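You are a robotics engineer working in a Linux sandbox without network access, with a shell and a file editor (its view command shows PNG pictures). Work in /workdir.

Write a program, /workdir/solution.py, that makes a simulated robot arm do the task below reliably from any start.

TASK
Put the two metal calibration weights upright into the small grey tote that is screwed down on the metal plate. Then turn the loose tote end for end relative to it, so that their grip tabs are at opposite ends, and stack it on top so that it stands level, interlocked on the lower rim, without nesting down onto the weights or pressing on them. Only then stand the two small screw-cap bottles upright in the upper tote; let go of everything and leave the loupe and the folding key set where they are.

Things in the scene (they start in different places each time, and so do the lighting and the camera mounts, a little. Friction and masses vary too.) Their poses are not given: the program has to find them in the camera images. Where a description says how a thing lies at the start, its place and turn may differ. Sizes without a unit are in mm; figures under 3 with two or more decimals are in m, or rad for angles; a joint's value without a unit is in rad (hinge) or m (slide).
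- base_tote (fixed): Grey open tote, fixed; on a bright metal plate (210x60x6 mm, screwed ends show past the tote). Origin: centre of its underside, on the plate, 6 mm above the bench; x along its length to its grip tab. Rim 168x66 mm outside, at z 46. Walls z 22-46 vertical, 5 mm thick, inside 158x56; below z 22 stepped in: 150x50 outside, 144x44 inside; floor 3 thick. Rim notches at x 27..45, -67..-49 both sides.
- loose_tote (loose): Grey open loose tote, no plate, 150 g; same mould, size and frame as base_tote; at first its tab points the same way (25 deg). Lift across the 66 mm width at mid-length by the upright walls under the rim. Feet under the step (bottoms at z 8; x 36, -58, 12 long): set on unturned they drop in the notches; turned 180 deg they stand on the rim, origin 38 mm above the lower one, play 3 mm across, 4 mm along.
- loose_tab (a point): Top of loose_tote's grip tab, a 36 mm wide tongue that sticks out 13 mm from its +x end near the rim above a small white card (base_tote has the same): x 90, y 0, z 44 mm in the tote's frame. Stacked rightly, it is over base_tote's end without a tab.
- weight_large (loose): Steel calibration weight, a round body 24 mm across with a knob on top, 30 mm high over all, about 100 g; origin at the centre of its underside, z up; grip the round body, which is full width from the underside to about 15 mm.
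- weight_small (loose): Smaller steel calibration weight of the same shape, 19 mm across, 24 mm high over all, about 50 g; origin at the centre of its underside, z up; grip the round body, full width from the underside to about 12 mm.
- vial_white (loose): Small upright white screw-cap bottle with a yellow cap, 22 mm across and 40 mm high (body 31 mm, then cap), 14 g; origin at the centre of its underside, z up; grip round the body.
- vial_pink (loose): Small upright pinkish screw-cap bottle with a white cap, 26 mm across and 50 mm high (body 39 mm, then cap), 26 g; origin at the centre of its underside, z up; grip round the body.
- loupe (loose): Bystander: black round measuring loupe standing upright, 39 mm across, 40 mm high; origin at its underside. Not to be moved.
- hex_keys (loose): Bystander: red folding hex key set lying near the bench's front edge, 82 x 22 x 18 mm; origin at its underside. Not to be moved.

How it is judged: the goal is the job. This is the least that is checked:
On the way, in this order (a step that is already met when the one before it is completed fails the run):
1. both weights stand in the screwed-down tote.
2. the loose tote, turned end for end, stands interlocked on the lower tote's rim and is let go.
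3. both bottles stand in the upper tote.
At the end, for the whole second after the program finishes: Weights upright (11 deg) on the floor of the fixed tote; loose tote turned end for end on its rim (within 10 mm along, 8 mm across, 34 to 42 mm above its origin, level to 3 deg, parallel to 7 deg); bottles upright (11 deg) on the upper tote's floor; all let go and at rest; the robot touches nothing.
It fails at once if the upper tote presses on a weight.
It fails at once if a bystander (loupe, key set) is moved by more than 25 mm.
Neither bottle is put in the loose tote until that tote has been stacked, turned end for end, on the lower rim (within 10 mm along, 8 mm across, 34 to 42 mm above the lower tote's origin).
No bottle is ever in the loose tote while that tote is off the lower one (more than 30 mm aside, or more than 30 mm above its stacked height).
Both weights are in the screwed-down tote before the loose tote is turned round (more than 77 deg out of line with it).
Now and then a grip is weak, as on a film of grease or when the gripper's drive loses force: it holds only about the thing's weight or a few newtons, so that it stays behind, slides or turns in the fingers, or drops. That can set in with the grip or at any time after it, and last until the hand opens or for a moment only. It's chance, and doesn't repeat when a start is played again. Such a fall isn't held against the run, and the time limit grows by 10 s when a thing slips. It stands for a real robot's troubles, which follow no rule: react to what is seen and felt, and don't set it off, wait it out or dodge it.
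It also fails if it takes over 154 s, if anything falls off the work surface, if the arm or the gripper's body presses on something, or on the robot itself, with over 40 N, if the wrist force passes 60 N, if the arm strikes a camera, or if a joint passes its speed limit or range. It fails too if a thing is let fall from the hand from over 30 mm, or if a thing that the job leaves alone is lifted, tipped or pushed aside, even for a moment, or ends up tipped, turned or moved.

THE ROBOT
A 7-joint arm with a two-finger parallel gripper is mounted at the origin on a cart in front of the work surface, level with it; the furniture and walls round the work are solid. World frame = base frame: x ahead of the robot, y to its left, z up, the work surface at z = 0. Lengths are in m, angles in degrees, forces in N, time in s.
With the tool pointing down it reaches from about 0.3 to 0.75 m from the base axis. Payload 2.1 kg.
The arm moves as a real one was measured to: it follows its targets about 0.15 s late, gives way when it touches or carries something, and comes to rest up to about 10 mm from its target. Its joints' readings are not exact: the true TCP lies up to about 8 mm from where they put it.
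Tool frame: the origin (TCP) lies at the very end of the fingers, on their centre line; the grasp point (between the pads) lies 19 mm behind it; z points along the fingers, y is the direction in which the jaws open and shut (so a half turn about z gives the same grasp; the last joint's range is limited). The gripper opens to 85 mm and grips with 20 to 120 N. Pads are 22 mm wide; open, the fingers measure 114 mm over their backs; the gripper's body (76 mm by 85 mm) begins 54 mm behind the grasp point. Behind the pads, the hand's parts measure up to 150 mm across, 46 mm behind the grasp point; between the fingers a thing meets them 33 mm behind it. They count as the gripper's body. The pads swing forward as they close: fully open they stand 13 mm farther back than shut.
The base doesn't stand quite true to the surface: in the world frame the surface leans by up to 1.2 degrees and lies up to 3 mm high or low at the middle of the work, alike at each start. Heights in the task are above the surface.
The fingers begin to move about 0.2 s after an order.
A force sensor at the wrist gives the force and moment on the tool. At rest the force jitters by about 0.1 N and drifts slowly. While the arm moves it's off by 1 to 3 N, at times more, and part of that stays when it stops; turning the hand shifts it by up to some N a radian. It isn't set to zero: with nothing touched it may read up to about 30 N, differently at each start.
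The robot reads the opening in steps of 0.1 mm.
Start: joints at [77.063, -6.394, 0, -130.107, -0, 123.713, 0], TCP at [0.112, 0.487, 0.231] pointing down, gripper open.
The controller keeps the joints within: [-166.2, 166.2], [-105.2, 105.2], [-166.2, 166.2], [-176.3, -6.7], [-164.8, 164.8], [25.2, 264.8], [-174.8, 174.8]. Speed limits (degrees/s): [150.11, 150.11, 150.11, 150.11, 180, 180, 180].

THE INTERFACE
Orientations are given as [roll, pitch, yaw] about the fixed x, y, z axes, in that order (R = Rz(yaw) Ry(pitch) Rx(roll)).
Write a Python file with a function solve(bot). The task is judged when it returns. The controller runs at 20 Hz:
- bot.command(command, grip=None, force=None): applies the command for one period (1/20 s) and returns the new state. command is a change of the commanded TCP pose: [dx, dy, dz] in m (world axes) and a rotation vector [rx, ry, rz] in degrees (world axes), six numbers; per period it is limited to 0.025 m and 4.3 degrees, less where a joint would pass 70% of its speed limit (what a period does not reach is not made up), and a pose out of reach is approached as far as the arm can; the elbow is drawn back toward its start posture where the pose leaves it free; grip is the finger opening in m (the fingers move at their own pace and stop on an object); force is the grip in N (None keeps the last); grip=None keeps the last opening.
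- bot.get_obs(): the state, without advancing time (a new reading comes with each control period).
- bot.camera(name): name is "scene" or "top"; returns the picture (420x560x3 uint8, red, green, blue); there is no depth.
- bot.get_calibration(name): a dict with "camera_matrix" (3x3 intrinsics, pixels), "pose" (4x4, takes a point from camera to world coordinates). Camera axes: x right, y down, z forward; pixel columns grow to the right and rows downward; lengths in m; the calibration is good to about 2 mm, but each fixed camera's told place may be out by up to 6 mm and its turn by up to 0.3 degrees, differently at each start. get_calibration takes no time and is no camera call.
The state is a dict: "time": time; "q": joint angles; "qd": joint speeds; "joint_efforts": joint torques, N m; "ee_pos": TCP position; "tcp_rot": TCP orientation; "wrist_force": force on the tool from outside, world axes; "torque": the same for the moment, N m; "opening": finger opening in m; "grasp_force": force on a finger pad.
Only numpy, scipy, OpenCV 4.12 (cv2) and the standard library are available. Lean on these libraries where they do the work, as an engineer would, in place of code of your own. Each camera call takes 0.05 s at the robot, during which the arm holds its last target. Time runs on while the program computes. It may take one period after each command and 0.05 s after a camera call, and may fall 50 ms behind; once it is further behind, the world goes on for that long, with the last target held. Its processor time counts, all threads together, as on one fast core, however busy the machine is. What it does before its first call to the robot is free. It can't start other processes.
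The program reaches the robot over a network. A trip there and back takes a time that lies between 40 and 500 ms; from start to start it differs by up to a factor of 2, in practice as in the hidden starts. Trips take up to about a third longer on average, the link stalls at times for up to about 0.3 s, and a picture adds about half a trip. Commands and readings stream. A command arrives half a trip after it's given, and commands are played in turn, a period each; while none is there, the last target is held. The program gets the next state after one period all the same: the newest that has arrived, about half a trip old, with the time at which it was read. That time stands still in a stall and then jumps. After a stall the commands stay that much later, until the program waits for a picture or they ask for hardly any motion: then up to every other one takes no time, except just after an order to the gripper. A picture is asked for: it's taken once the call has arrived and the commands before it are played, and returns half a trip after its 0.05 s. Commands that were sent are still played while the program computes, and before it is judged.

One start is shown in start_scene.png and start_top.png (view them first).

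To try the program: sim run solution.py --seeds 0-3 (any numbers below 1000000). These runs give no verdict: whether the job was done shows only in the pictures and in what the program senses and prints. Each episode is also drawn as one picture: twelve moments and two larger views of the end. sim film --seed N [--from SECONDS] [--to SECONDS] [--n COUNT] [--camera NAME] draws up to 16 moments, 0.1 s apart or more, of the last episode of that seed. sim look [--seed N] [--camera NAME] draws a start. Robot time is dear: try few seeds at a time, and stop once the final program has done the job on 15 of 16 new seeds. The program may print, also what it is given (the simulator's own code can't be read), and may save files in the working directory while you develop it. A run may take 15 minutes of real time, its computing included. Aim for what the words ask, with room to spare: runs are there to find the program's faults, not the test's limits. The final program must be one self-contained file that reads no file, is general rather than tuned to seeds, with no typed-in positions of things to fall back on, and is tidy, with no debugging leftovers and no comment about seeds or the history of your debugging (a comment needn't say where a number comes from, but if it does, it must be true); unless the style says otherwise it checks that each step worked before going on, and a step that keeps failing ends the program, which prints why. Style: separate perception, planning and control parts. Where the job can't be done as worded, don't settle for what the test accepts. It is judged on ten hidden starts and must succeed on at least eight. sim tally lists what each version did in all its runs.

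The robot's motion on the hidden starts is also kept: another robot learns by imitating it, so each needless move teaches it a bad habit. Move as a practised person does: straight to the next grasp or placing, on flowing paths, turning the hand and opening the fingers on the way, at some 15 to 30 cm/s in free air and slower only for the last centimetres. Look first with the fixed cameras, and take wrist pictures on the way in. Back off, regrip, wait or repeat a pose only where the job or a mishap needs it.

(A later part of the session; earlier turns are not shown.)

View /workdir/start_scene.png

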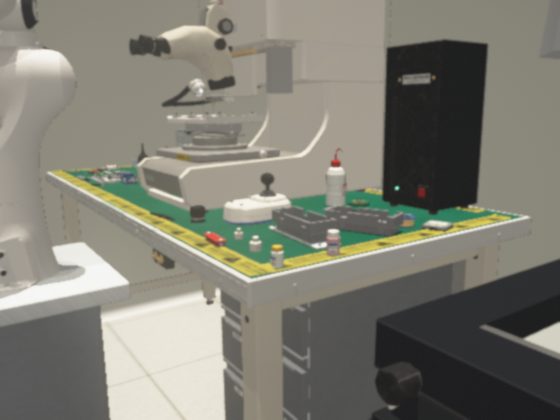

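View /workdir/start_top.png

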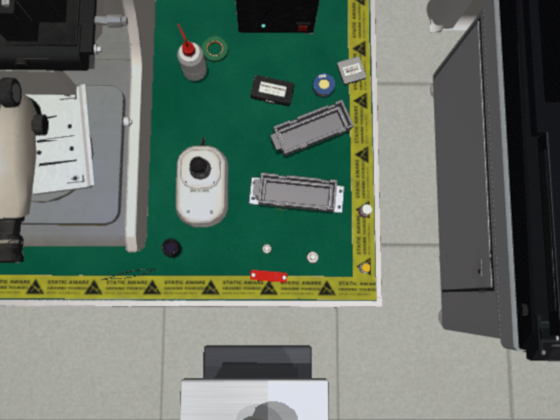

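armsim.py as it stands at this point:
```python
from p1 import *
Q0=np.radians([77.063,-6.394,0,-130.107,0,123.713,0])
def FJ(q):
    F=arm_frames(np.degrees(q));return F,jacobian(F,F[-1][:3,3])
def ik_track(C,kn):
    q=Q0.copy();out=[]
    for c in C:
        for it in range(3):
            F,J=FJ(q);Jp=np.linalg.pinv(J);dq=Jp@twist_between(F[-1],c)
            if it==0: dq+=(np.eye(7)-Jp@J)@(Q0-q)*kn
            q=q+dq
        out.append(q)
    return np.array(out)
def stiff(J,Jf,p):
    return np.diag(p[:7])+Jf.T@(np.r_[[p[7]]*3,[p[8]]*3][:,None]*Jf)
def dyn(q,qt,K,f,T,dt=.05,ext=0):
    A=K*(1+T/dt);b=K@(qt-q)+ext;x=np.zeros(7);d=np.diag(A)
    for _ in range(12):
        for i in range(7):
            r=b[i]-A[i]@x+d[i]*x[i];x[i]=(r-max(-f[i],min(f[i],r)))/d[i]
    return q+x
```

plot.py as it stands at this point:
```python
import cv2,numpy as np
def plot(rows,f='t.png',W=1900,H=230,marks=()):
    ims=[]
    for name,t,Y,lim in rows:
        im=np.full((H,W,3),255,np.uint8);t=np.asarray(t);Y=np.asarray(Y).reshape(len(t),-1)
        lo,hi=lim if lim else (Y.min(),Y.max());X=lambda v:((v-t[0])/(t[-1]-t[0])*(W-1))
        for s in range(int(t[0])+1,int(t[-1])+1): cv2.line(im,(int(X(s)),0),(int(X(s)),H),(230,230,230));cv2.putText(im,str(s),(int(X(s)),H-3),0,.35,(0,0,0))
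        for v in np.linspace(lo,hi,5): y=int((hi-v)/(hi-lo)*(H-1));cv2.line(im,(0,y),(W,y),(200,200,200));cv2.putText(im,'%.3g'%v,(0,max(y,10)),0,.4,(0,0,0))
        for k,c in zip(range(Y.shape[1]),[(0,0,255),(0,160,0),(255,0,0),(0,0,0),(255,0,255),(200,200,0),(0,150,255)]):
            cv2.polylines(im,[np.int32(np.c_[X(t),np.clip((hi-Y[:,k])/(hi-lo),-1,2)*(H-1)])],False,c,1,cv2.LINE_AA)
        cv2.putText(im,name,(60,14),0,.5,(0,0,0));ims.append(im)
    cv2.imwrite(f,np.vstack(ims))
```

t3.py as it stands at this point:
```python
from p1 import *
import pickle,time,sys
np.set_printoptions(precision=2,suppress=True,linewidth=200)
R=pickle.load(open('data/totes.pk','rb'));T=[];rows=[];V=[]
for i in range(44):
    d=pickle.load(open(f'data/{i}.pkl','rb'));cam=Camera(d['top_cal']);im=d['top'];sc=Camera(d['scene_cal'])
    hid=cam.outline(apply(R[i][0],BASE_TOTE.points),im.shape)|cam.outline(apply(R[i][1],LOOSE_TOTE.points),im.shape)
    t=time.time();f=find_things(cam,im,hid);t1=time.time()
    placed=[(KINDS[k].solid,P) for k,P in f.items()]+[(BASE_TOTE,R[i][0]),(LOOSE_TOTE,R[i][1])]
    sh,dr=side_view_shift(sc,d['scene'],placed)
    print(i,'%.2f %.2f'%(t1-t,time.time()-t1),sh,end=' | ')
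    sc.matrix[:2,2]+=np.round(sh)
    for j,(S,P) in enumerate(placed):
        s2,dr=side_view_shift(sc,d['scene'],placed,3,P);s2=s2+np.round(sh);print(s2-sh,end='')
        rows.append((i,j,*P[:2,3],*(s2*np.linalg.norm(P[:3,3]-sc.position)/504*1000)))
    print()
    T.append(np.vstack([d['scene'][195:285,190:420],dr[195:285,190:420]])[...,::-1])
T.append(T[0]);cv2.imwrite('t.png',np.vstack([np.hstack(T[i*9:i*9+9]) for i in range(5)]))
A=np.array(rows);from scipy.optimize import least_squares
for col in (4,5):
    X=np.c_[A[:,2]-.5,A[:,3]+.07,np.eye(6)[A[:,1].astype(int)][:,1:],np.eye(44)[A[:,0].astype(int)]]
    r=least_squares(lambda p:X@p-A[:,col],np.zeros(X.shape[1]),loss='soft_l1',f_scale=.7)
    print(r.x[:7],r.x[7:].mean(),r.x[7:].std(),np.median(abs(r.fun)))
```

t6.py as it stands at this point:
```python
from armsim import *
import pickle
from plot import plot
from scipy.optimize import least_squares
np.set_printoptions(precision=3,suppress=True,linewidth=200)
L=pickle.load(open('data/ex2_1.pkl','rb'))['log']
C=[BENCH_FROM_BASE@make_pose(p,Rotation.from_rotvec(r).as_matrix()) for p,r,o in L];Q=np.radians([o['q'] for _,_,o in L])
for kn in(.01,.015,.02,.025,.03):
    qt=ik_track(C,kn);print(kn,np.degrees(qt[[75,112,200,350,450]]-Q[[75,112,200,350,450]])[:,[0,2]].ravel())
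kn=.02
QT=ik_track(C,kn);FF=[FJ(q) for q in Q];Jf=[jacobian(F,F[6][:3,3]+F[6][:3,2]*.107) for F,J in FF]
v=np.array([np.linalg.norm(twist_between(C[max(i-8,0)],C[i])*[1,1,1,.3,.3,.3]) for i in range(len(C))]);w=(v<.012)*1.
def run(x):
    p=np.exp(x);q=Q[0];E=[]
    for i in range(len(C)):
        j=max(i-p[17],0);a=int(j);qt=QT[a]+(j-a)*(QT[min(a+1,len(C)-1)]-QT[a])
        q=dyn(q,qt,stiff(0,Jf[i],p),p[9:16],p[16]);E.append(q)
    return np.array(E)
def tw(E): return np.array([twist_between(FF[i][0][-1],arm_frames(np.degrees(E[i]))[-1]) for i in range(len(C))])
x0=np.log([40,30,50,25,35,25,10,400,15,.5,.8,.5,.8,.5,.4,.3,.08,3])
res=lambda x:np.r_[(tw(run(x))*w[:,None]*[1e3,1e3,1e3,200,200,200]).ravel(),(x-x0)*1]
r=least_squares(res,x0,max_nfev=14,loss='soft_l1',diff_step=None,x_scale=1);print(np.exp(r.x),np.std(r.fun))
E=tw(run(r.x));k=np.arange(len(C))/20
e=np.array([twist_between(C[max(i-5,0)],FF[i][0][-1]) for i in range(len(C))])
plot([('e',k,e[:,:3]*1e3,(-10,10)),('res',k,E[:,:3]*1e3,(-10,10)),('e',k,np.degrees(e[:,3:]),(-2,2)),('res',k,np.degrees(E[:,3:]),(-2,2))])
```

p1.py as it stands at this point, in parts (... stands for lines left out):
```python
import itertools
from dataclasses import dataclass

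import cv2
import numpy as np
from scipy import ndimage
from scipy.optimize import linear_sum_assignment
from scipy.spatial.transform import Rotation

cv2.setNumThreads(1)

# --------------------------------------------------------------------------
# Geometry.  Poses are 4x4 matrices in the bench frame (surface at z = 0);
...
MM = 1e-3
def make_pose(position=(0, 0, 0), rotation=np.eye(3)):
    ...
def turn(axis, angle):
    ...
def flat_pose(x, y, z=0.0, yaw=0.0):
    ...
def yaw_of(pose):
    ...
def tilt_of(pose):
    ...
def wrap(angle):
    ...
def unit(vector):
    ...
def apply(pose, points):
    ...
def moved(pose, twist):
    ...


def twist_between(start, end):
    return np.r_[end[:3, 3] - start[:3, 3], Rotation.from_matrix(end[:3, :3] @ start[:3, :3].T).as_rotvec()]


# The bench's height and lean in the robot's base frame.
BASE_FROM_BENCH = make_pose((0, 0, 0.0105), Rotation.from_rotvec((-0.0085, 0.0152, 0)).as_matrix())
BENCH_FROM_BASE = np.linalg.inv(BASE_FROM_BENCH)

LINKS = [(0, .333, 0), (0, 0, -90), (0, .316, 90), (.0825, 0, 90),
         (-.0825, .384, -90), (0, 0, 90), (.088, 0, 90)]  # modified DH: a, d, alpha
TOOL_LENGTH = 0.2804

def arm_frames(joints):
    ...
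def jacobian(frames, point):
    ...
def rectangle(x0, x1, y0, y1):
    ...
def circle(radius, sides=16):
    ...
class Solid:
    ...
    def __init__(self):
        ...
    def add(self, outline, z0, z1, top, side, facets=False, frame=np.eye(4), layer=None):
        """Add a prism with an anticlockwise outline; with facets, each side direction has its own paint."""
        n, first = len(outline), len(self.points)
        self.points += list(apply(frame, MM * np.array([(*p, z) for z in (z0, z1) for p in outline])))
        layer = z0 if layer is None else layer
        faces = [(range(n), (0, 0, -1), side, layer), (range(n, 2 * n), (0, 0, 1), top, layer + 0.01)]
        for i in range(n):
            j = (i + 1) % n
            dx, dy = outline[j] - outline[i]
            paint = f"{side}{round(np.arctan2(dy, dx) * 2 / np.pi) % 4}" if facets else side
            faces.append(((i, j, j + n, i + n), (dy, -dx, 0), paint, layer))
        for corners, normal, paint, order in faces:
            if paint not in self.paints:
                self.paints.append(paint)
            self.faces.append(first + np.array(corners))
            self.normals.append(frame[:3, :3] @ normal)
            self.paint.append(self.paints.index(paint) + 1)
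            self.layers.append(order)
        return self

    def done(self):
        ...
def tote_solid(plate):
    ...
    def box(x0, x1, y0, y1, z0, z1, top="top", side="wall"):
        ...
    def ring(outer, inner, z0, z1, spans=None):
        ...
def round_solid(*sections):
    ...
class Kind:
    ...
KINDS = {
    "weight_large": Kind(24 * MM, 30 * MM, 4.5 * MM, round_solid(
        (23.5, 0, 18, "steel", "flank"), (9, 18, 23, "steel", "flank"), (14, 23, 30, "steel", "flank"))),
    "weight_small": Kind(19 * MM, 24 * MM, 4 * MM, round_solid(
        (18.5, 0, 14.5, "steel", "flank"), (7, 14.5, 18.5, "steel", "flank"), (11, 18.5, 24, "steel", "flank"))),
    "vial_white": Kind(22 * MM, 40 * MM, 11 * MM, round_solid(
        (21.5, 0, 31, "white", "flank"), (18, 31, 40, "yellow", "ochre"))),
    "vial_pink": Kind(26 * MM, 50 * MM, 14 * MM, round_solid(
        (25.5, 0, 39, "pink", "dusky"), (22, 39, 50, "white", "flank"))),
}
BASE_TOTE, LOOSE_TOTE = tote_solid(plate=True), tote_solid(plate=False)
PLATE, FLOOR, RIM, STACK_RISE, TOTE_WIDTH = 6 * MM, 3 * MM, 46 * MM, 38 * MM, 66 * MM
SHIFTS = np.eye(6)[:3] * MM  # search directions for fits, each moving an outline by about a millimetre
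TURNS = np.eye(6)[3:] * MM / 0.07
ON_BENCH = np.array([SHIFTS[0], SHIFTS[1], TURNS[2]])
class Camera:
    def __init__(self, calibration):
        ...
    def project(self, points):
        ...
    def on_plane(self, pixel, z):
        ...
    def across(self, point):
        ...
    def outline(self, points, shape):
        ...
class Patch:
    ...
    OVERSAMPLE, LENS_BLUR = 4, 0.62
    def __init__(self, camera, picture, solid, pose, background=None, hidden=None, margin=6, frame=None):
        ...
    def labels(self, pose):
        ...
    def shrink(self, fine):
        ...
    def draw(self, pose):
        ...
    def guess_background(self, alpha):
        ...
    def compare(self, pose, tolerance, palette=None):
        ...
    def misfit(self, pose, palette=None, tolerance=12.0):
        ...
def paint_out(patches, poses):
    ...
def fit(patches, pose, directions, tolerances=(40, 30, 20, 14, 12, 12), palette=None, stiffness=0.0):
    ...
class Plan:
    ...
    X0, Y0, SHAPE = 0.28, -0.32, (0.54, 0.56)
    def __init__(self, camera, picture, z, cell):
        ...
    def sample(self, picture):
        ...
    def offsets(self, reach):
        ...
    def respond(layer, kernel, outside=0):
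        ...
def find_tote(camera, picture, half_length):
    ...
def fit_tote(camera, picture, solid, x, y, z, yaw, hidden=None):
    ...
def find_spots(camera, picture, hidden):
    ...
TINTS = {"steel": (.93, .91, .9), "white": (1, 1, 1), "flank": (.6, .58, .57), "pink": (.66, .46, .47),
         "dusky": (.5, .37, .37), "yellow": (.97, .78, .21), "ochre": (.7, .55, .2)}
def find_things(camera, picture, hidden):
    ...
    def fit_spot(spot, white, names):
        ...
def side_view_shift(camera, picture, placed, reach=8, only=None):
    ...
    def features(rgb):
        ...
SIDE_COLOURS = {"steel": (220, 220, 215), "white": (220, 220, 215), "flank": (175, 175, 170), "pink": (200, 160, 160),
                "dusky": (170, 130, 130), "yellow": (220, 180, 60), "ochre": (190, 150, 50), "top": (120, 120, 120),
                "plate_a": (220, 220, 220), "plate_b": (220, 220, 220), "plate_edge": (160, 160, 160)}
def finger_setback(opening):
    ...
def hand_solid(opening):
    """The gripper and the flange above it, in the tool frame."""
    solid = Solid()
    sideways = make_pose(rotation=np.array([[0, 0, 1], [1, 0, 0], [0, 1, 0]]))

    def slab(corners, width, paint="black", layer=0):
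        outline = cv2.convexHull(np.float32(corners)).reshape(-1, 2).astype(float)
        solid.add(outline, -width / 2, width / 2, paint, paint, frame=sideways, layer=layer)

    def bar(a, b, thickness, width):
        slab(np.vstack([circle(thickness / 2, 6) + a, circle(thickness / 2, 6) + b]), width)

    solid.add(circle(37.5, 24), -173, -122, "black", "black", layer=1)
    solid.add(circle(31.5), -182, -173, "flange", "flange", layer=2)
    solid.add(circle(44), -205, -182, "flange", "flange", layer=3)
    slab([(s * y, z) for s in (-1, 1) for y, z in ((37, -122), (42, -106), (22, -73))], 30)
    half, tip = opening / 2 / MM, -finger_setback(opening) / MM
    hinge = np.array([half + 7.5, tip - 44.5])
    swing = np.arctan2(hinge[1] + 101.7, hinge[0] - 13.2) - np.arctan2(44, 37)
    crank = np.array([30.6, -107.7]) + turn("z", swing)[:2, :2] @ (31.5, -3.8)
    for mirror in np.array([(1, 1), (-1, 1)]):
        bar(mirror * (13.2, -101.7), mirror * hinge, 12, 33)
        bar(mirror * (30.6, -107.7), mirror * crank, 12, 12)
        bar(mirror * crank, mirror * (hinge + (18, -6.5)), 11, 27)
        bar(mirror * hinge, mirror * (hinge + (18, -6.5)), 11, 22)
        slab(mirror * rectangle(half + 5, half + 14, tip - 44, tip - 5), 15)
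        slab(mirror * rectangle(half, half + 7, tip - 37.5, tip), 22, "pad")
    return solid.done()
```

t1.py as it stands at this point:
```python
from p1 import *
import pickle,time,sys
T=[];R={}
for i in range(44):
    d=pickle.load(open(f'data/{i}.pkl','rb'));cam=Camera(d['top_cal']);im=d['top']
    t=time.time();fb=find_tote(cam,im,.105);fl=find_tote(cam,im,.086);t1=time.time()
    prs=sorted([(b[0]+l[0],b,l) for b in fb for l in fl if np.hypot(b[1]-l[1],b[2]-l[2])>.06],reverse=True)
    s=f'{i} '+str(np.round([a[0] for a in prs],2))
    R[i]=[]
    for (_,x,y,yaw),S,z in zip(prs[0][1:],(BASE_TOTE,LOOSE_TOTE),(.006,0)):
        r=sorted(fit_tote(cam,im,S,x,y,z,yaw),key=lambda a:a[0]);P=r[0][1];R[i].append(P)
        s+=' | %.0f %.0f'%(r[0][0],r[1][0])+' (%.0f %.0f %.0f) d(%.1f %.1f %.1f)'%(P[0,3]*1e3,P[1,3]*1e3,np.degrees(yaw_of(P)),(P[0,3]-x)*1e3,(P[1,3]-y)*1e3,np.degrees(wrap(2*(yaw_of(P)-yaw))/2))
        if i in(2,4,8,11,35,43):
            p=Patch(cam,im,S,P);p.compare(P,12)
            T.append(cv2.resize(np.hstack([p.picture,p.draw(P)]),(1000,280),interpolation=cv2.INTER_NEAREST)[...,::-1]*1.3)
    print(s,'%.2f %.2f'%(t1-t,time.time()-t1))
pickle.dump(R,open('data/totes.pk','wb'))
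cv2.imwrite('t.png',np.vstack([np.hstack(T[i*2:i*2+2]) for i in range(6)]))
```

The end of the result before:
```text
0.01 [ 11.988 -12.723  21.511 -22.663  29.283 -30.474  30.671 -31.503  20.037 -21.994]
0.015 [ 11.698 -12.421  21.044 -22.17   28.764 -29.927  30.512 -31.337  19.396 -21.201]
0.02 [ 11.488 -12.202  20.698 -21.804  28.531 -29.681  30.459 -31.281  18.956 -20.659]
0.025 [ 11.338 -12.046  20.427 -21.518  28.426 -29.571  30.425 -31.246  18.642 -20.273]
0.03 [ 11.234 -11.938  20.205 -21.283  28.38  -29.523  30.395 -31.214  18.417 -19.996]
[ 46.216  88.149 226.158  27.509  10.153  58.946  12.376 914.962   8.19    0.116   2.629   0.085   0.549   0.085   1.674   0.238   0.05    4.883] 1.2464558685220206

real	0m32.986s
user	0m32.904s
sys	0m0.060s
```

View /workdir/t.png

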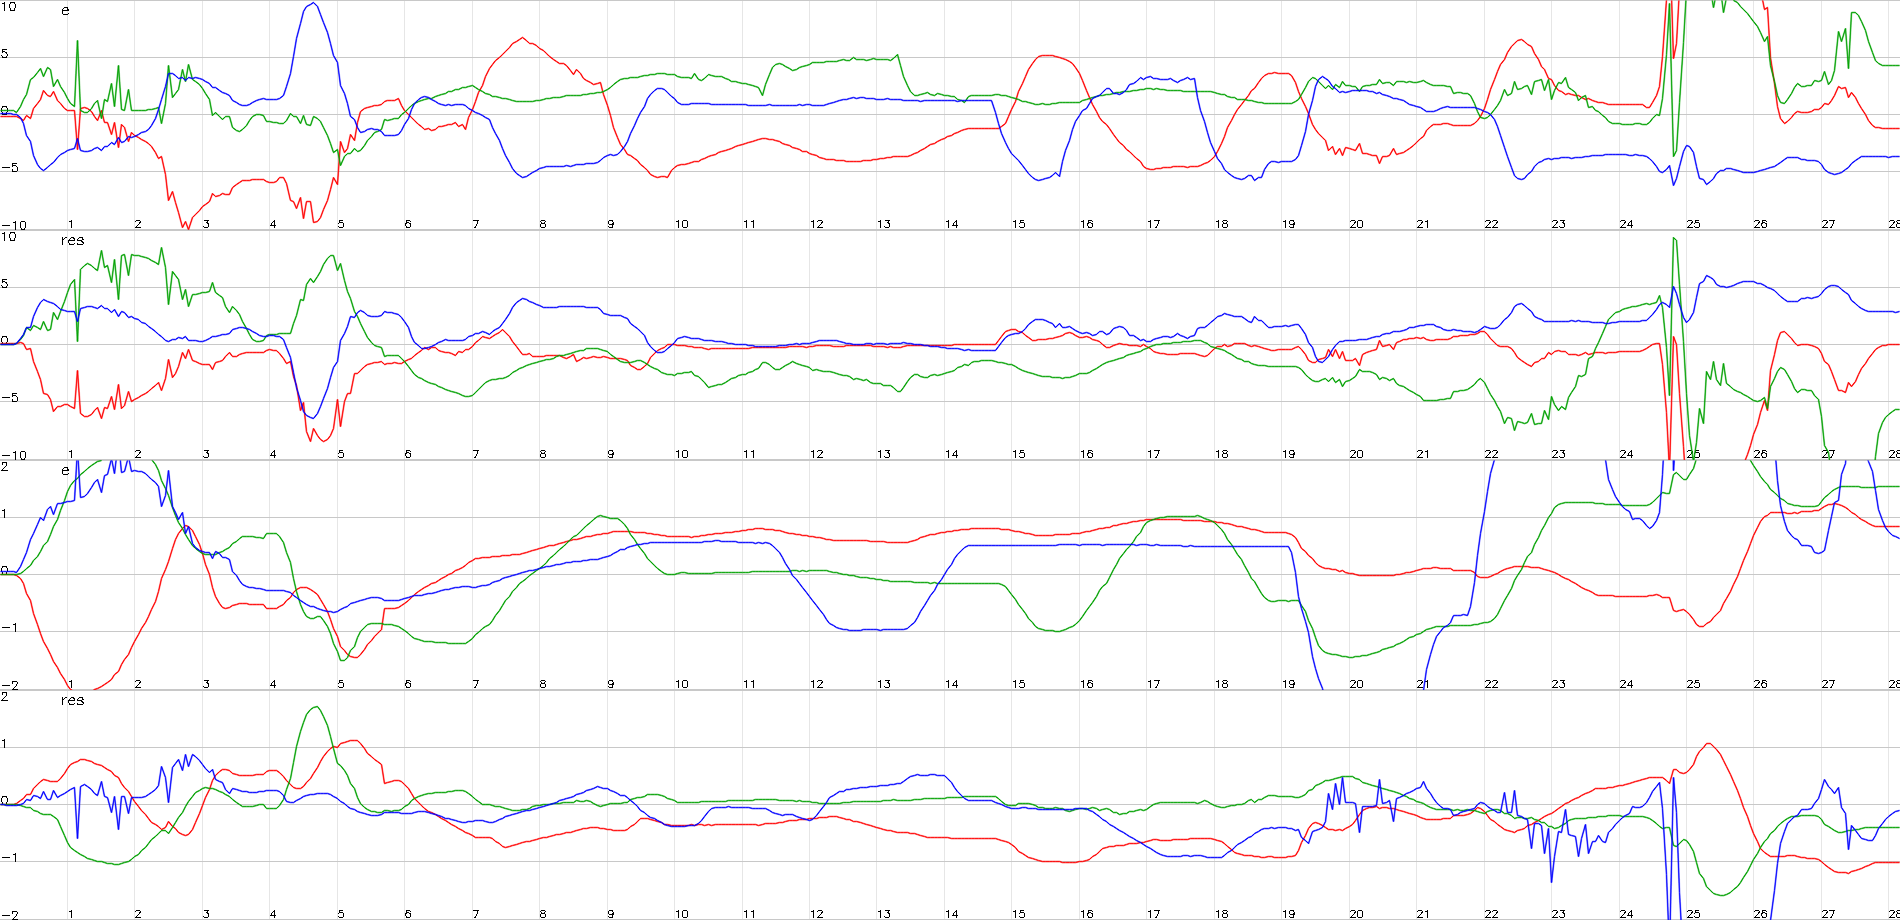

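```bash
cd /workdir; sed -i 's/@(Q0-q)\*kn/@((Q0-q)*[0,0,1,0,0,0,0])*kn/' armsim.py; sed -i 's/for kn in(.01,.015,.02,.025,.03)/for kn in(.02,.03,.04,.05,.06)/; s/^kn=.02/kn=min((.02,.03,.04,.05,.06),key=lambda k:abs(ik_track(C,k)-Q)[100:350,2].mean())/; s/max_nfev=14/max_nfev=25/' t6.py; export OPENBLAS_NUM_THREADS=1; time python3 t6.py
```

View /workdir/t.png

```text
0.02 [ 3.942 -4.343  6.778 -7.248  5.631 -5.878  1.932 -1.855  3.096 -1.451]
0.03 [ 0.41  -0.667  1.559 -1.842  1.033 -1.135  0.258 -0.139  3.514 -1.954]
0.04 [-2.58   2.445 -2.234  2.078 -1.2    1.168 -0.147  0.276  4.222 -2.805]
0.05 [-5.105  5.071 -4.984  4.918 -2.29   2.292 -0.243  0.375  4.836 -3.542]
0.06 [-7.236  7.287 -6.983  6.981 -2.825  2.844 -0.264  0.397  5.323 -4.127]
[ 12.551  56.017  47.58   13.721  27.996  22.789   6.838 861.284  10.418   0.55    1.488   0.473   0.933   0.664   0.7     0.265   0.019   5.157] 0.6654957709216738

real	0m44.027s
user	0m43.882s
sys	0m0.060s
```

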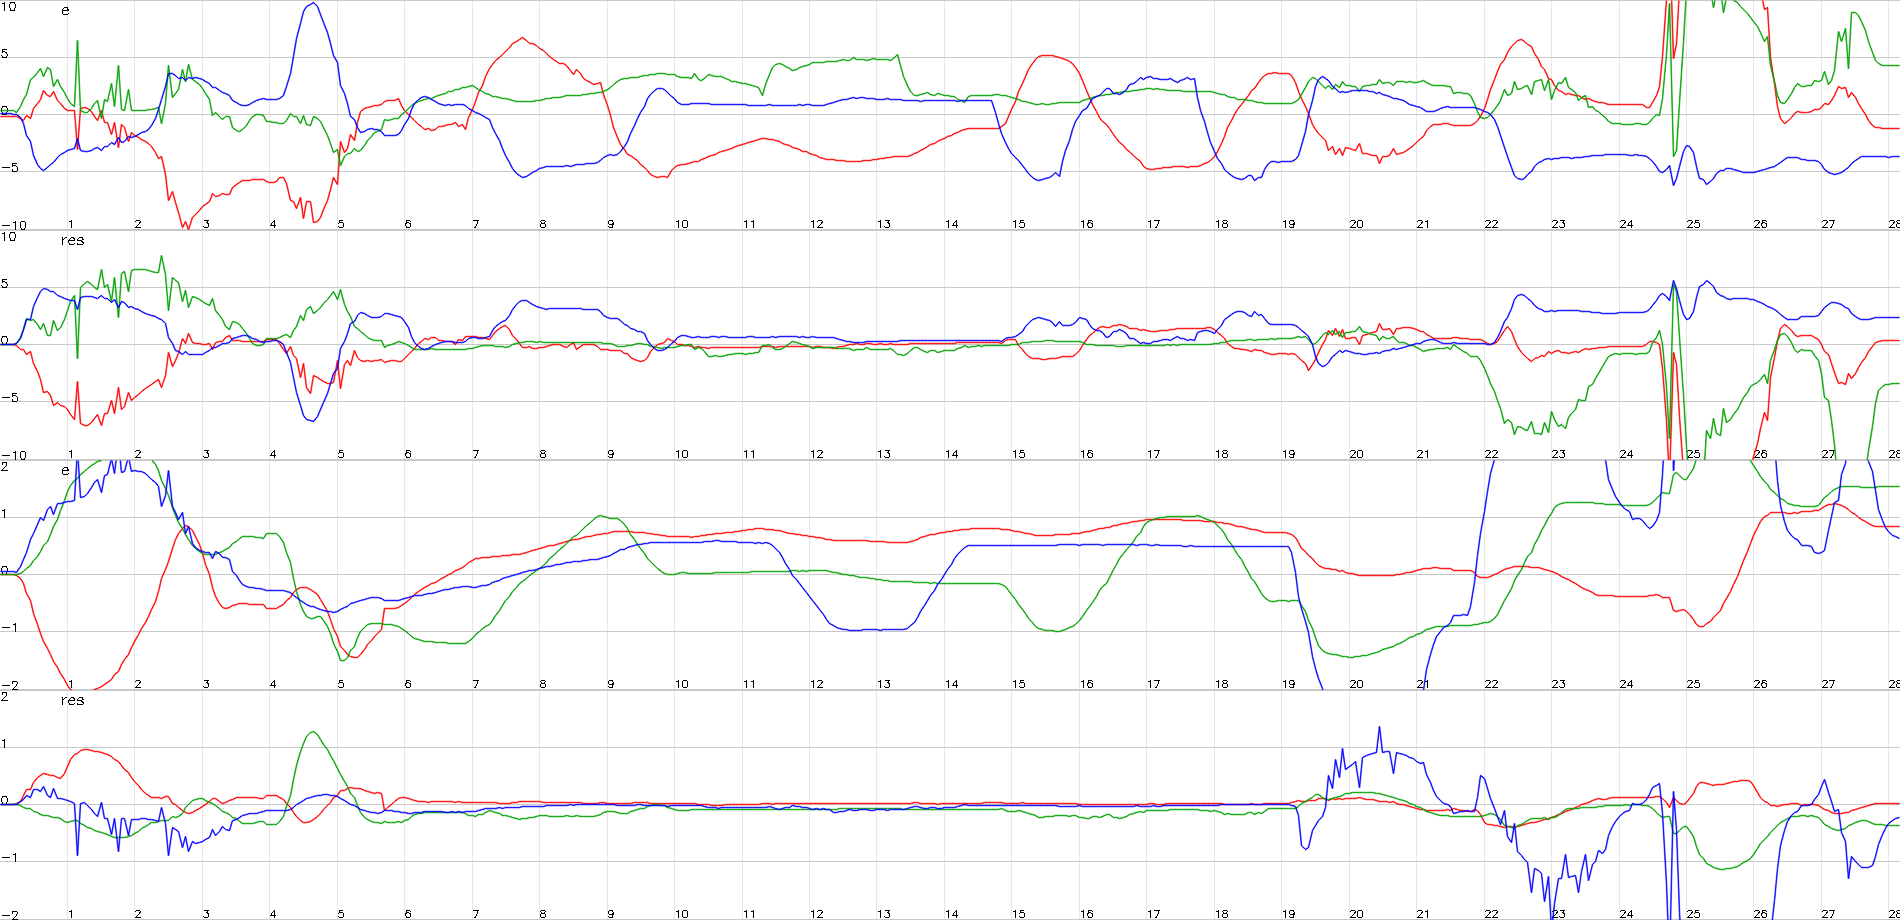

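```bash
cd /workdir; cat > t6.py <<'E'
from armsim import *
import pickle
from plot import plot
from scipy.optimize import least_squares
np.set_printoptions(precision=3,suppress=True,linewidth=200)
L=pickle.load(open('data/ex2_1.pkl','rb'))['log']
C=[BENCH_FROM_BASE@make_pose(p,Rotation.from_rotvec(r).as_matrix()) for p,r,o in L];Q=np.radians([o['q'] for _,_,o in L])
QA=ik_track(C,.03);QB=ik_track(C,.04);FF=[FJ(q) for q in Q];J0=np.array([J for F,J in FF]);J1=np.array([jacobian(F,F[6][:3,3]) for F,J in FF])
v=np.array([np.linalg.norm(twist_between(C[max(i-8,0)],C[i])*[1,1,1,.3,.3,.3]) for i in range(len(C))]);w=(v<.012)*1.+.1
def run(x):
    p=np.exp(x);q=Q[0];E=[];QT=QA+(QB-QA)*x[25];Jf=J1+(J0-J1)*x[26]
    for i in range(len(C)):
        j=max(i-p[17],0);a=int(j);qt=QT[a]+(j-a)*(QT[min(a+1,len(C)-1)]-QT[a])
        q=dyn(q,qt,stiff(0,Jf[i],p),p[9:16],p[16],ext=x[18:25]);E.append(q)
    return np.array(E)
def tw(E): return np.einsum('nij,nj->ni',J0,E-Q)
def tw(E): return np.array([twist_between(FF[i][0][-1],arm_frames(np.degrees(E[i]))[-1]) for i in range(len(C))])
x0=np.r_[np.log([40,30,50,25,35,25,10,750,15,.5,1.2,.5,.9,.6,.7,.3,.06,4]),np.zeros(7),0,.38]
res=lambda x:np.r_[(tw(run(x))*w[:,None]*[1e3,1e3,1e3,200,200,200]).ravel(),(x-x0)*2]
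r=least_squares(res,x0,max_nfev=25,loss='soft_l1');print(np.exp(r.x[:18]),r.x[18:],np.std(r.fun))
E=tw(run(r.x));k=np.arange(len(C))/20
e=np.array([twist_between(C[max(i-5,0)],FF[i][0][-1]) for i in range(len(C))])
plot([('e',k,e[:,:3]*1e3,(-10,10)),('res',k,E[:,:3]*1e3,(-10,10)),('e',k,np.degrees(e[:,3:]),(-2,2)),('res',k,np.degrees(E[:,3:]),(-2,2))])
E
export OPENBLAS_NUM_THREADS=1; time python3 t6.py
```

View /workdir/t.png

```text
[ 24.456  47.385  36.885  15.98   24.497  27.126   8.946 803.343   9.669   0.564   1.899   0.55    0.62    0.613   0.845   0.299   0.028   4.936] [ 0.247  0.941  0.377 -0.43  -0.044 -0.136 -0.018  1.137  0.424] 0.48597884983325335

real	0m59.106s
user	0m58.888s
sys	0m0.092s
```

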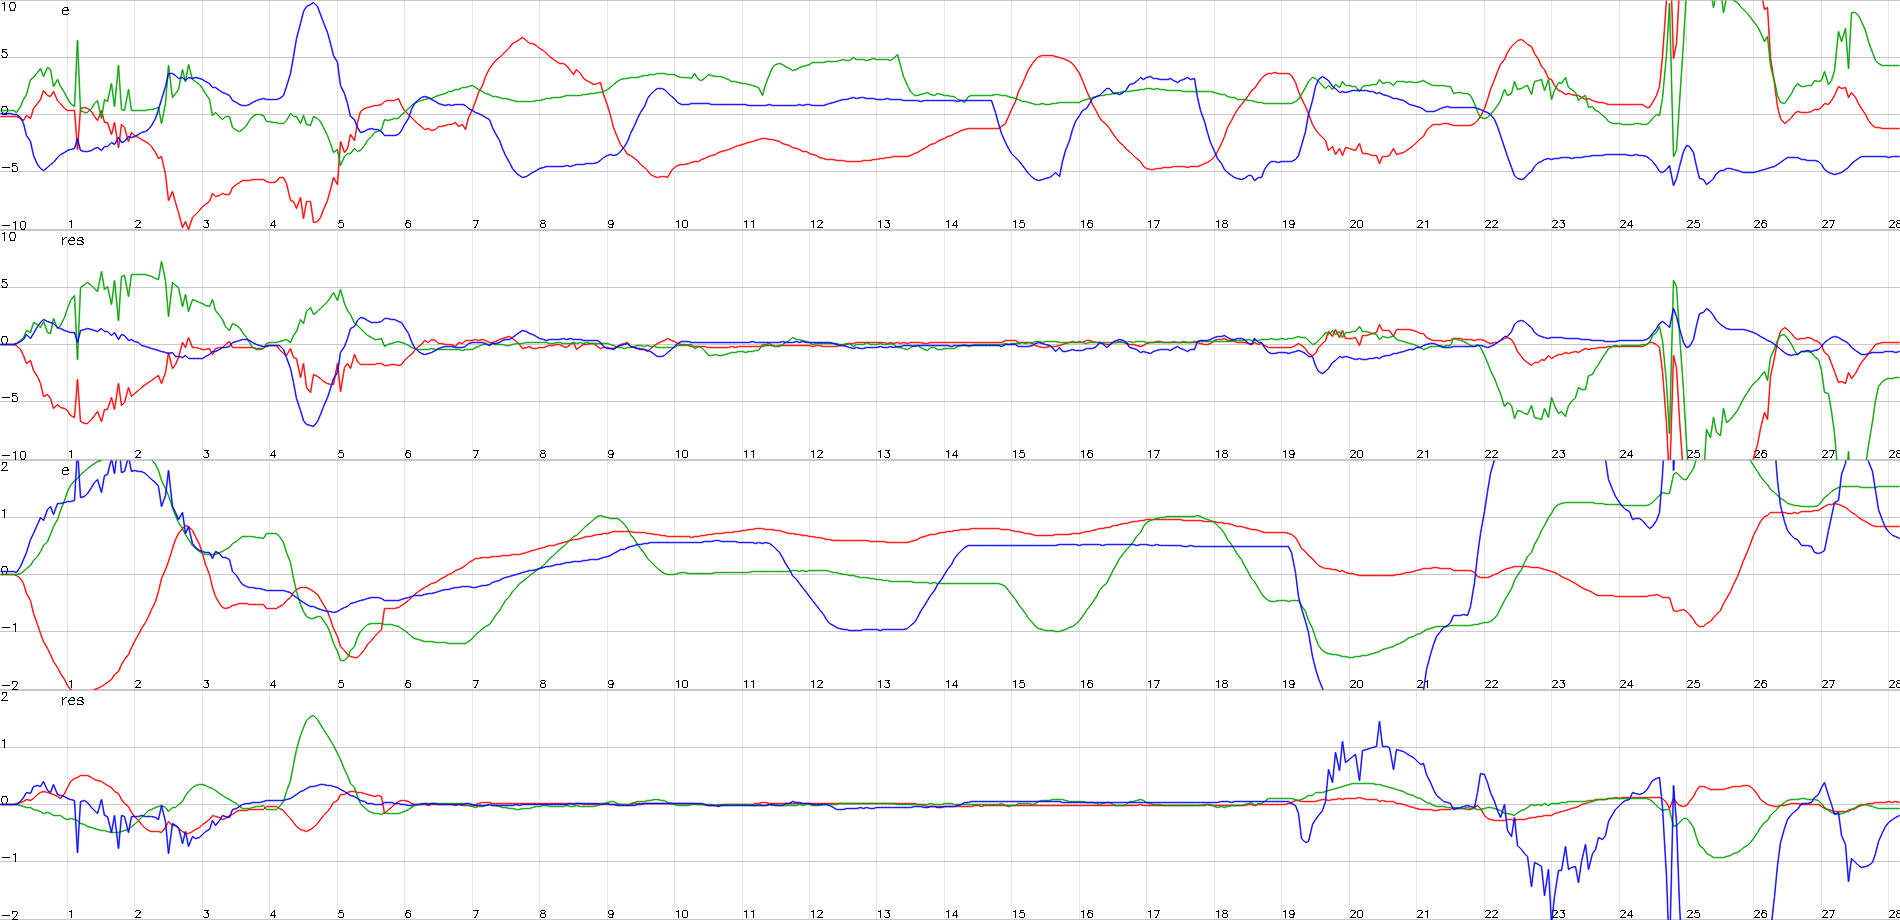

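```bash
cd /workdir; python3 - <<'E'
s=open('p1.py').read()
s=s.replace("make_pose((0, 0, 0.0105), Rotation.from_rotvec((-0.0085, 0.0152, 0))","make_pose((0, 0, 0.0105), Rotation.from_rotvec((-0.0105, 0.0165, 0))")
s=s.replace("faces = [(range(n), (0, 0, -1), side, layer)","faces = [(range(n), (0, 0, -1), top, layer)")
s=s.replace('''    solid.add(circle(37.5, 24), -173, -122, "black", "black", layer=1)
    solid.add(circle(31.5), -182, -173, "flange", "flange", layer=2)
    solid.add(circle(44), -205, -182, "flange", "flange", layer=3)
    slab([(s * y, z) for s in (-1, 1) for y, z in ((37, -122), (42, -106), (22, -73))], 30)
''','''    solid.add(circle(31.5), -184, -172.5, "flange", "flange", layer=-1)
    solid.add(circle(36.6, 24), -172.5, -165, "flange", "black", layer=1)
    solid.add(circle(36.6, 24), -165.1, -123, "black", "black", layer=-2)
    slab([(s * y, z) for s in (-1, 1) for y, z in ((36, -124), (41, -106), (21, -74))], 27)
''').replace("hinge, 12, 33)","hinge, 11, 30)").replace("crank, 12, 12)","crank, 11, 10)").replace("-6.5)), 11, 27)","-6.5)), 10, 24)").replace("-6.5)), 11, 22)","-6.5)), 10, 20)")
s=s.replace('''        slab(mirror * rectangle(half + 5, half + 14, tip - 44, tip - 5), 15)
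        slab(mirror * rectangle(half, half + 7, tip - 37.5, tip), 22, "pad")''','''        slab(mirror * rectangle(half + 6, half + 13, tip - 44, tip - 5), 14)
        slab(mirror * rectangle(half + 2, half + 7, tip - 37, tip), 21, "pad")
        slab(mirror * rectangle(half, half + 2, tip - 37, tip), 21)''')
s=s.replace("solid.add(circle(36.6, 24), -172.5, -165, \"flange\", \"black\", layer=1)\n    solid.add(circle(36.6, 24), -165.1, -123, \"black\", \"black\", layer=-2)","solid.add(circle(36.6, 24), -172.5, -123, \"flange\", \"black\", layer=1)")
s=s.replace("(0, 0, 1), top, layer + 0.01)]","(0, 0, 1), top, layer + 0.01)]")
s+='''

def find_hand(camera, picture, background, pose, opening):
    """The hand's pose as the side camera sees it, moved from a guess across the line of sight only."""
    solid = hand_solid(opening)
    right, down, sight = camera.across(pose[:3, 3])
    reach = 12
    patch = Patch(camera, picture, solid, pose, background, margin=reach + 2)
    shape = patch.shrink(cv2.compare(patch.labels(pose), solid.paints.index("black") + 1, cv2.CMP_EQ))
    darkened = np.clip(patch.background.mean(2) - patch.picture.mean(2), 0, 60) - 30 * (patch.background.mean(2) > 85)
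    score = cv2.matchTemplate(np.float32(darkened), shape[reach:-reach, reach:-reach], cv2.TM_CCORR)
    du, dv = (np.array(cv2.minMaxLoc(score)[3]) - reach) * np.linalg.norm(pose[:3, 3] - camera.position) / camera.matrix[0, 0]
    pose = moved(pose, np.r_[du * right + dv * down, 0, 0, 0])
    directions = MM * np.array([[*right, 0, 0, 0], [*down, 0, 0, 0], [0, 0, 0, *(sight / 0.1)]])
    patch = Patch(camera, picture, solid, pose, background)
    pose = fit([patch], pose, directions, (50, 40, 30, 25, 20, 20))[0]
    return pose if patch.colours[solid.paints.index("black")].mean() < 95 else None


CAP = np.array([0.0, 0.0, -0.080, 0.0345, 0.0])


def cap_edge(frames, joints, CAP=CAP):
    """Points round the edge of the dark cap on top of the wrist."""
    x, y = circle(1, 48).T * CAP[3]
    return apply(frames[6] @ flat_pose(0, 0, 0, -np.radians(joints[6])), np.c_[x, y, CAP[4] * x] + CAP[:3])


def find_cap(camera, picture, edge):
    """Pixels by which the wrist's dark cap appears shifted from where its edge was expected, or None."""
    grey = picture.min(2).astype(np.float32)
    ring = camera.project(edge)
    outward = ring - ring.mean(0)
    outward /= np.linalg.norm(outward, axis=1, keepdims=True)

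    def rise(points):
        inner, outer = (ndimage.map_coordinates(grey, (points + k * outward).T[::-1], order=1).T for k in (-0.8, 0.8))
        return outer - inner

    shifts = np.mgrid[-14:15, -14:15].reshape(2, -1).T
    shift = shifts[np.clip(rise(ring + shifts[:, None]), -30, 40).sum(1).argmax()].astype(float)
    steps = np.arange(-2, 2.01, 0.2)
    for _ in range(2):
        slope = rise(ring + shift + steps[:, None, None] * outward)
        peak = np.clip(slope - 0.6 * slope.max(0), 0, None) + 1e-6
        radial, clear = steps @ peak / peak.sum(0), slope.max(0) > 20
        if clear.sum() < 30:
            return None
        design = np.c_[outward, np.ones(len(ring))][clear]
        found = least_squares(lambda p: design @ p - radial[clear], np.zeros(3), loss="soft_l1", f_scale=0.3).x
        shift += found[:2]
    global DBG; DBG=(ring+shift-found[:2]+radial[:,None]*outward)[clear],clear
    return shift if abs(found[2]) < 1.5 else None
'''
s=s.replace("import linear_sum","import least_squares, linear_sum")
s=s.replace("faces = [(range(n), (0, 0, -1), top, layer), (range(n, 2 * n), (0, 0, 1), top, layer + 0.01)]","faces = [(range(n), (0, 0, -1), top, layer), (range(n, 2 * n), (0, 0, 1), top, layer + 0.01)]")
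s=s.replace('''solid.add(circle(36.6, 24), -172.5, -123, "flange", "black", layer=1)''','''solid.add(circle(36.6, 24), -172.5, -171, "flange", "black", layer=-0.5)
    solid.add(circle(36.6, 24), -171, -123, "black", "black", layer=-0.7)''')
s=s.replace('''    solid.add(circle(36.6, 24), -172.5, -171, "flange", "black", layer=-0.5)
    solid.add(circle(36.6, 24), -171, -123, "black", "black", layer=-0.7)''','''    solid.add(circle(36.6, 24), -172.5, -123, "flange", "black", layer=-0.5)''')
open('p1.py','w').write(s)
E
export OPENBLAS_NUM_THREADS=1; python3 t1.py >/dev/null 2>&1; python3 t3.py 2>&1 | tail -2
cat > t7.py <<'E'
from p1 import *
import p1,pickle,time
np.set_printoptions(precision=2,suppress=True,linewidth=200)
R=pickle.load(open('data/totes.pk','rb'));D=[]
for n,(f,seed) in enumerate((('ex1',4),('ex2_0',1),('ex2_1',0),('ex2_2',2))):
    d=pickle.load(open(f'data/{f}.pkl','rb'));sc=Camera(d['scene']);tc=Camera(d['top']);im=d['pics'][0]['top']
    seed=min(range(5),key=lambda i:abs(pickle.load(open(f'data/{i}.pkl','rb'))['top_cal']['pose']-d['top']['pose']).sum())
    hid=tc.outline(apply(R[seed][0],BASE_TOTE.points),im.shape)|tc.outline(apply(R[seed][1],LOOSE_TOTE.points),im.shape)
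    th=find_things(tc,im,hid);placed=[(KINDS[k].solid,P) for k,P in th.items()]+[(BASE_TOTE,R[seed][0]),(LOOSE_TOTE,R[seed][1])]
    sc.matrix[:2,2]+=side_view_shift(sc,d['pics'][0]['scene'],placed)[0];print(seed)
    for x in d['pics'][1:8][:6 if n==0 else 7]:
        o=x['obs'];fr=arm_frames(o['q']);P=fr[-1];t=time.time()
        Q=find_hand(sc,x['scene'],d['pics'][0]['scene'],P,o['opening']);r,dn,si=sc.across(P[:3,3]);tw=twist_between(P,Q)
        e=cap_edge(fr,o['q']);sh=find_cap(tc,x['top'],e);c=e.mean(0);a=tc.on_plane(tc.project(c)+sh,c[2])-c
        print(P[:3,3],round(np.degrees(yaw_of(P))),'scene r,d,roll',np.array([tw[:3]@r*1e3,tw[:3]@dn*1e3,np.degrees(tw[3:]@si)]),'cap',a[:2]*1e3,'capr %.1f'%(a@r*1e3),'%.2f'%(time.time()-t))
        D.append((n,tc,fr,o['q'],*p1.DBG))
from scipy.optimize import least_squares
def res(x):
    out=[]
    for n,tc,fr,q,pts,cl in D:
        ring=tc.project(cap_edge(fr,q,np.r_[x[0],0,x[1:4]])+[*x[4+2*n:6+2*n],0]);o=ring-ring.mean(0);o/=np.linalg.norm(o,axis=1)[:,None]
        out+=list(((pts-ring[cl])*o[cl]).sum(1))
    return np.r_[out,x[4:]*30]
r=least_squares(res,np.r_[0,-.08,.0345,0,np.zeros(8)],x_scale=1e-3,loss='soft_l1',f_scale=.3);print(r.x*1e3,r.fun.std())
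E
python3 t7.py
```

```text
[ 1.73  1.94  0.13  0.18 -0.32  0.38  0.46] 0.5725031450362112 4.473460640257692 0.4315939692984644
[ 2.1   2.52 -0.25 -0.21  0.19  0.07  0.31] -1.6043660893125413 3.8177689575746188 0.30783116222132567
margin 57 121 4
[ 0.37 -0.    0.2 ] 0 scene r,d,roll [-10.35   4.09   0.91] cap [-4.64 -0.26] capr -4.1 0.04
[ 0.42 -0.1   0.08] 0 scene r,d,roll [-10.45   3.29   0.59] cap [-6.59  0.7 ] capr -6.0 0.04
[ 0.42 -0.1   0.08] 0 scene r,d,roll [-11.08   3.46   0.88] cap [-6.55  0.79] capr -6.1 0.04
[ 0.42 -0.1   0.08] 0 scene r,d,roll [-11.     2.94   0.52] cap [-3.2   2.47] capr -4.0 0.05
[ 0.42 -0.1   0.09] 54 scene r,d,roll [-11.01   4.39   1.13] cap [-7.19  1.13] capr -6.8 0.05
[ 0.55 -0.1   0.11] -34 scene r,d,roll [-10.15   3.98   0.77] cap [-7.83  0.33] capr -6.5 0.04
margin 86 108 1
[ 0.39 -0.    0.15] 0 scene r,d,roll [-0.86  1.48  1.1 ] cap [ 2.94 -1.42] capr 3.3 0.04
[ 0.58 -0.08  0.12] 0 scene r,d,roll [-0.22  4.29  1.28] cap [ 0.54 -0.86] capr 1.0 0.04
[ 0.58 -0.08  0.11] 0 scene r,d,roll [-0.31  4.19  1.38] cap [-0.33 -1.24] capr 0.5 0.04
[ 0.7  -0.15  0.1 ] 79 scene r,d,roll [-0.21  6.46  1.66] cap [ 0.24 -0.88] capr 0.8 0.04
[ 0.68 -0.    0.1 ] 1 scene r,d,roll [0.71 6.14 1.07] cap [ 0.85 -2.95] capr 2.5 0.04
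[ 0.42 -0.2   0.08] -70 scene r,d,roll [-1.35  2.23  0.66] cap [0.72 1.4 ] capr -0.2 0.05
[ 0.45 -0.05  0.08] -89 scene r,d,roll [-1.4   2.56  1.2 ] cap [ 1.01 -0.81] capr 1.3 0.05
margin 73 99 0
[ 0.39 -0.    0.15] 0 scene r,d,roll [-11.61   2.79   0.75] cap [-4.55  3.33] capr -5.5 0.04
[ 0.58 -0.08  0.12] 0 scene r,d,roll [-12.7    4.34   1.3 ] cap [-7.54  5.1 ] capr -9.1 0.04
[ 0.58 -0.08  0.11] 0 scene r,d,roll [-12.43   4.08   1.14] cap [-7.22  4.5 ] capr -8.5 0.04
[ 0.7  -0.15  0.1 ] 79 scene r,d,roll [-12.37   5.65   1.15] cap [-7.88  5.48] capr -9.5 0.04
[ 0.68 -0.    0.1 ] 1 scene r,d,roll [-13.67   4.74   1.15] cap [-8.21  2.95] capr -8.3 0.04
[ 0.42 -0.2   0.08] -70 scene r,d,roll [-10.4    3.37   0.72] cap [-6.35  7.43] capr -9.4 0.05
[ 0.45 -0.05  0.08] -89 scene r,d,roll [-11.54   3.21   0.49] cap [-6.55  4.49] capr -7.9 0.05
margin 70 166 2
[ 0.39 -0.    0.15] 0 scene r,d,roll [-0.53  2.93  0.62] cap [ 2.94 -1.32] capr 3.2 0.04
[ 0.58 -0.08  0.12] 0 scene r,d,roll [-0.31  4.34  0.88] cap [ 1.49 -0.39] capr 1.4 0.04
[ 0.58 -0.08  0.11] 0 scene r,d,roll [-0.55  4.14  0.73] cap [ 1.26 -0.98] capr 1.6 0.04
[ 0.7  -0.15  0.1 ] 79 scene r,d,roll [-0.61  5.84  1.15] cap [ 3.6  -1.52] capr 3.6 0.04
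Traceback (most recent call last):
  File "/workdir/t7.py", line 14, in <module>
    e=cap_edge(fr,o['q']);sh=find_cap(tc,x['top'],e);c=e.mean(0);a=tc.on_plane(tc.project(c)+sh,c[2])-c
                                                                               ~~~~~~~~~~~~~^~~
TypeError: unsupported operand type(s) for +: 'float' and 'NoneType'
```

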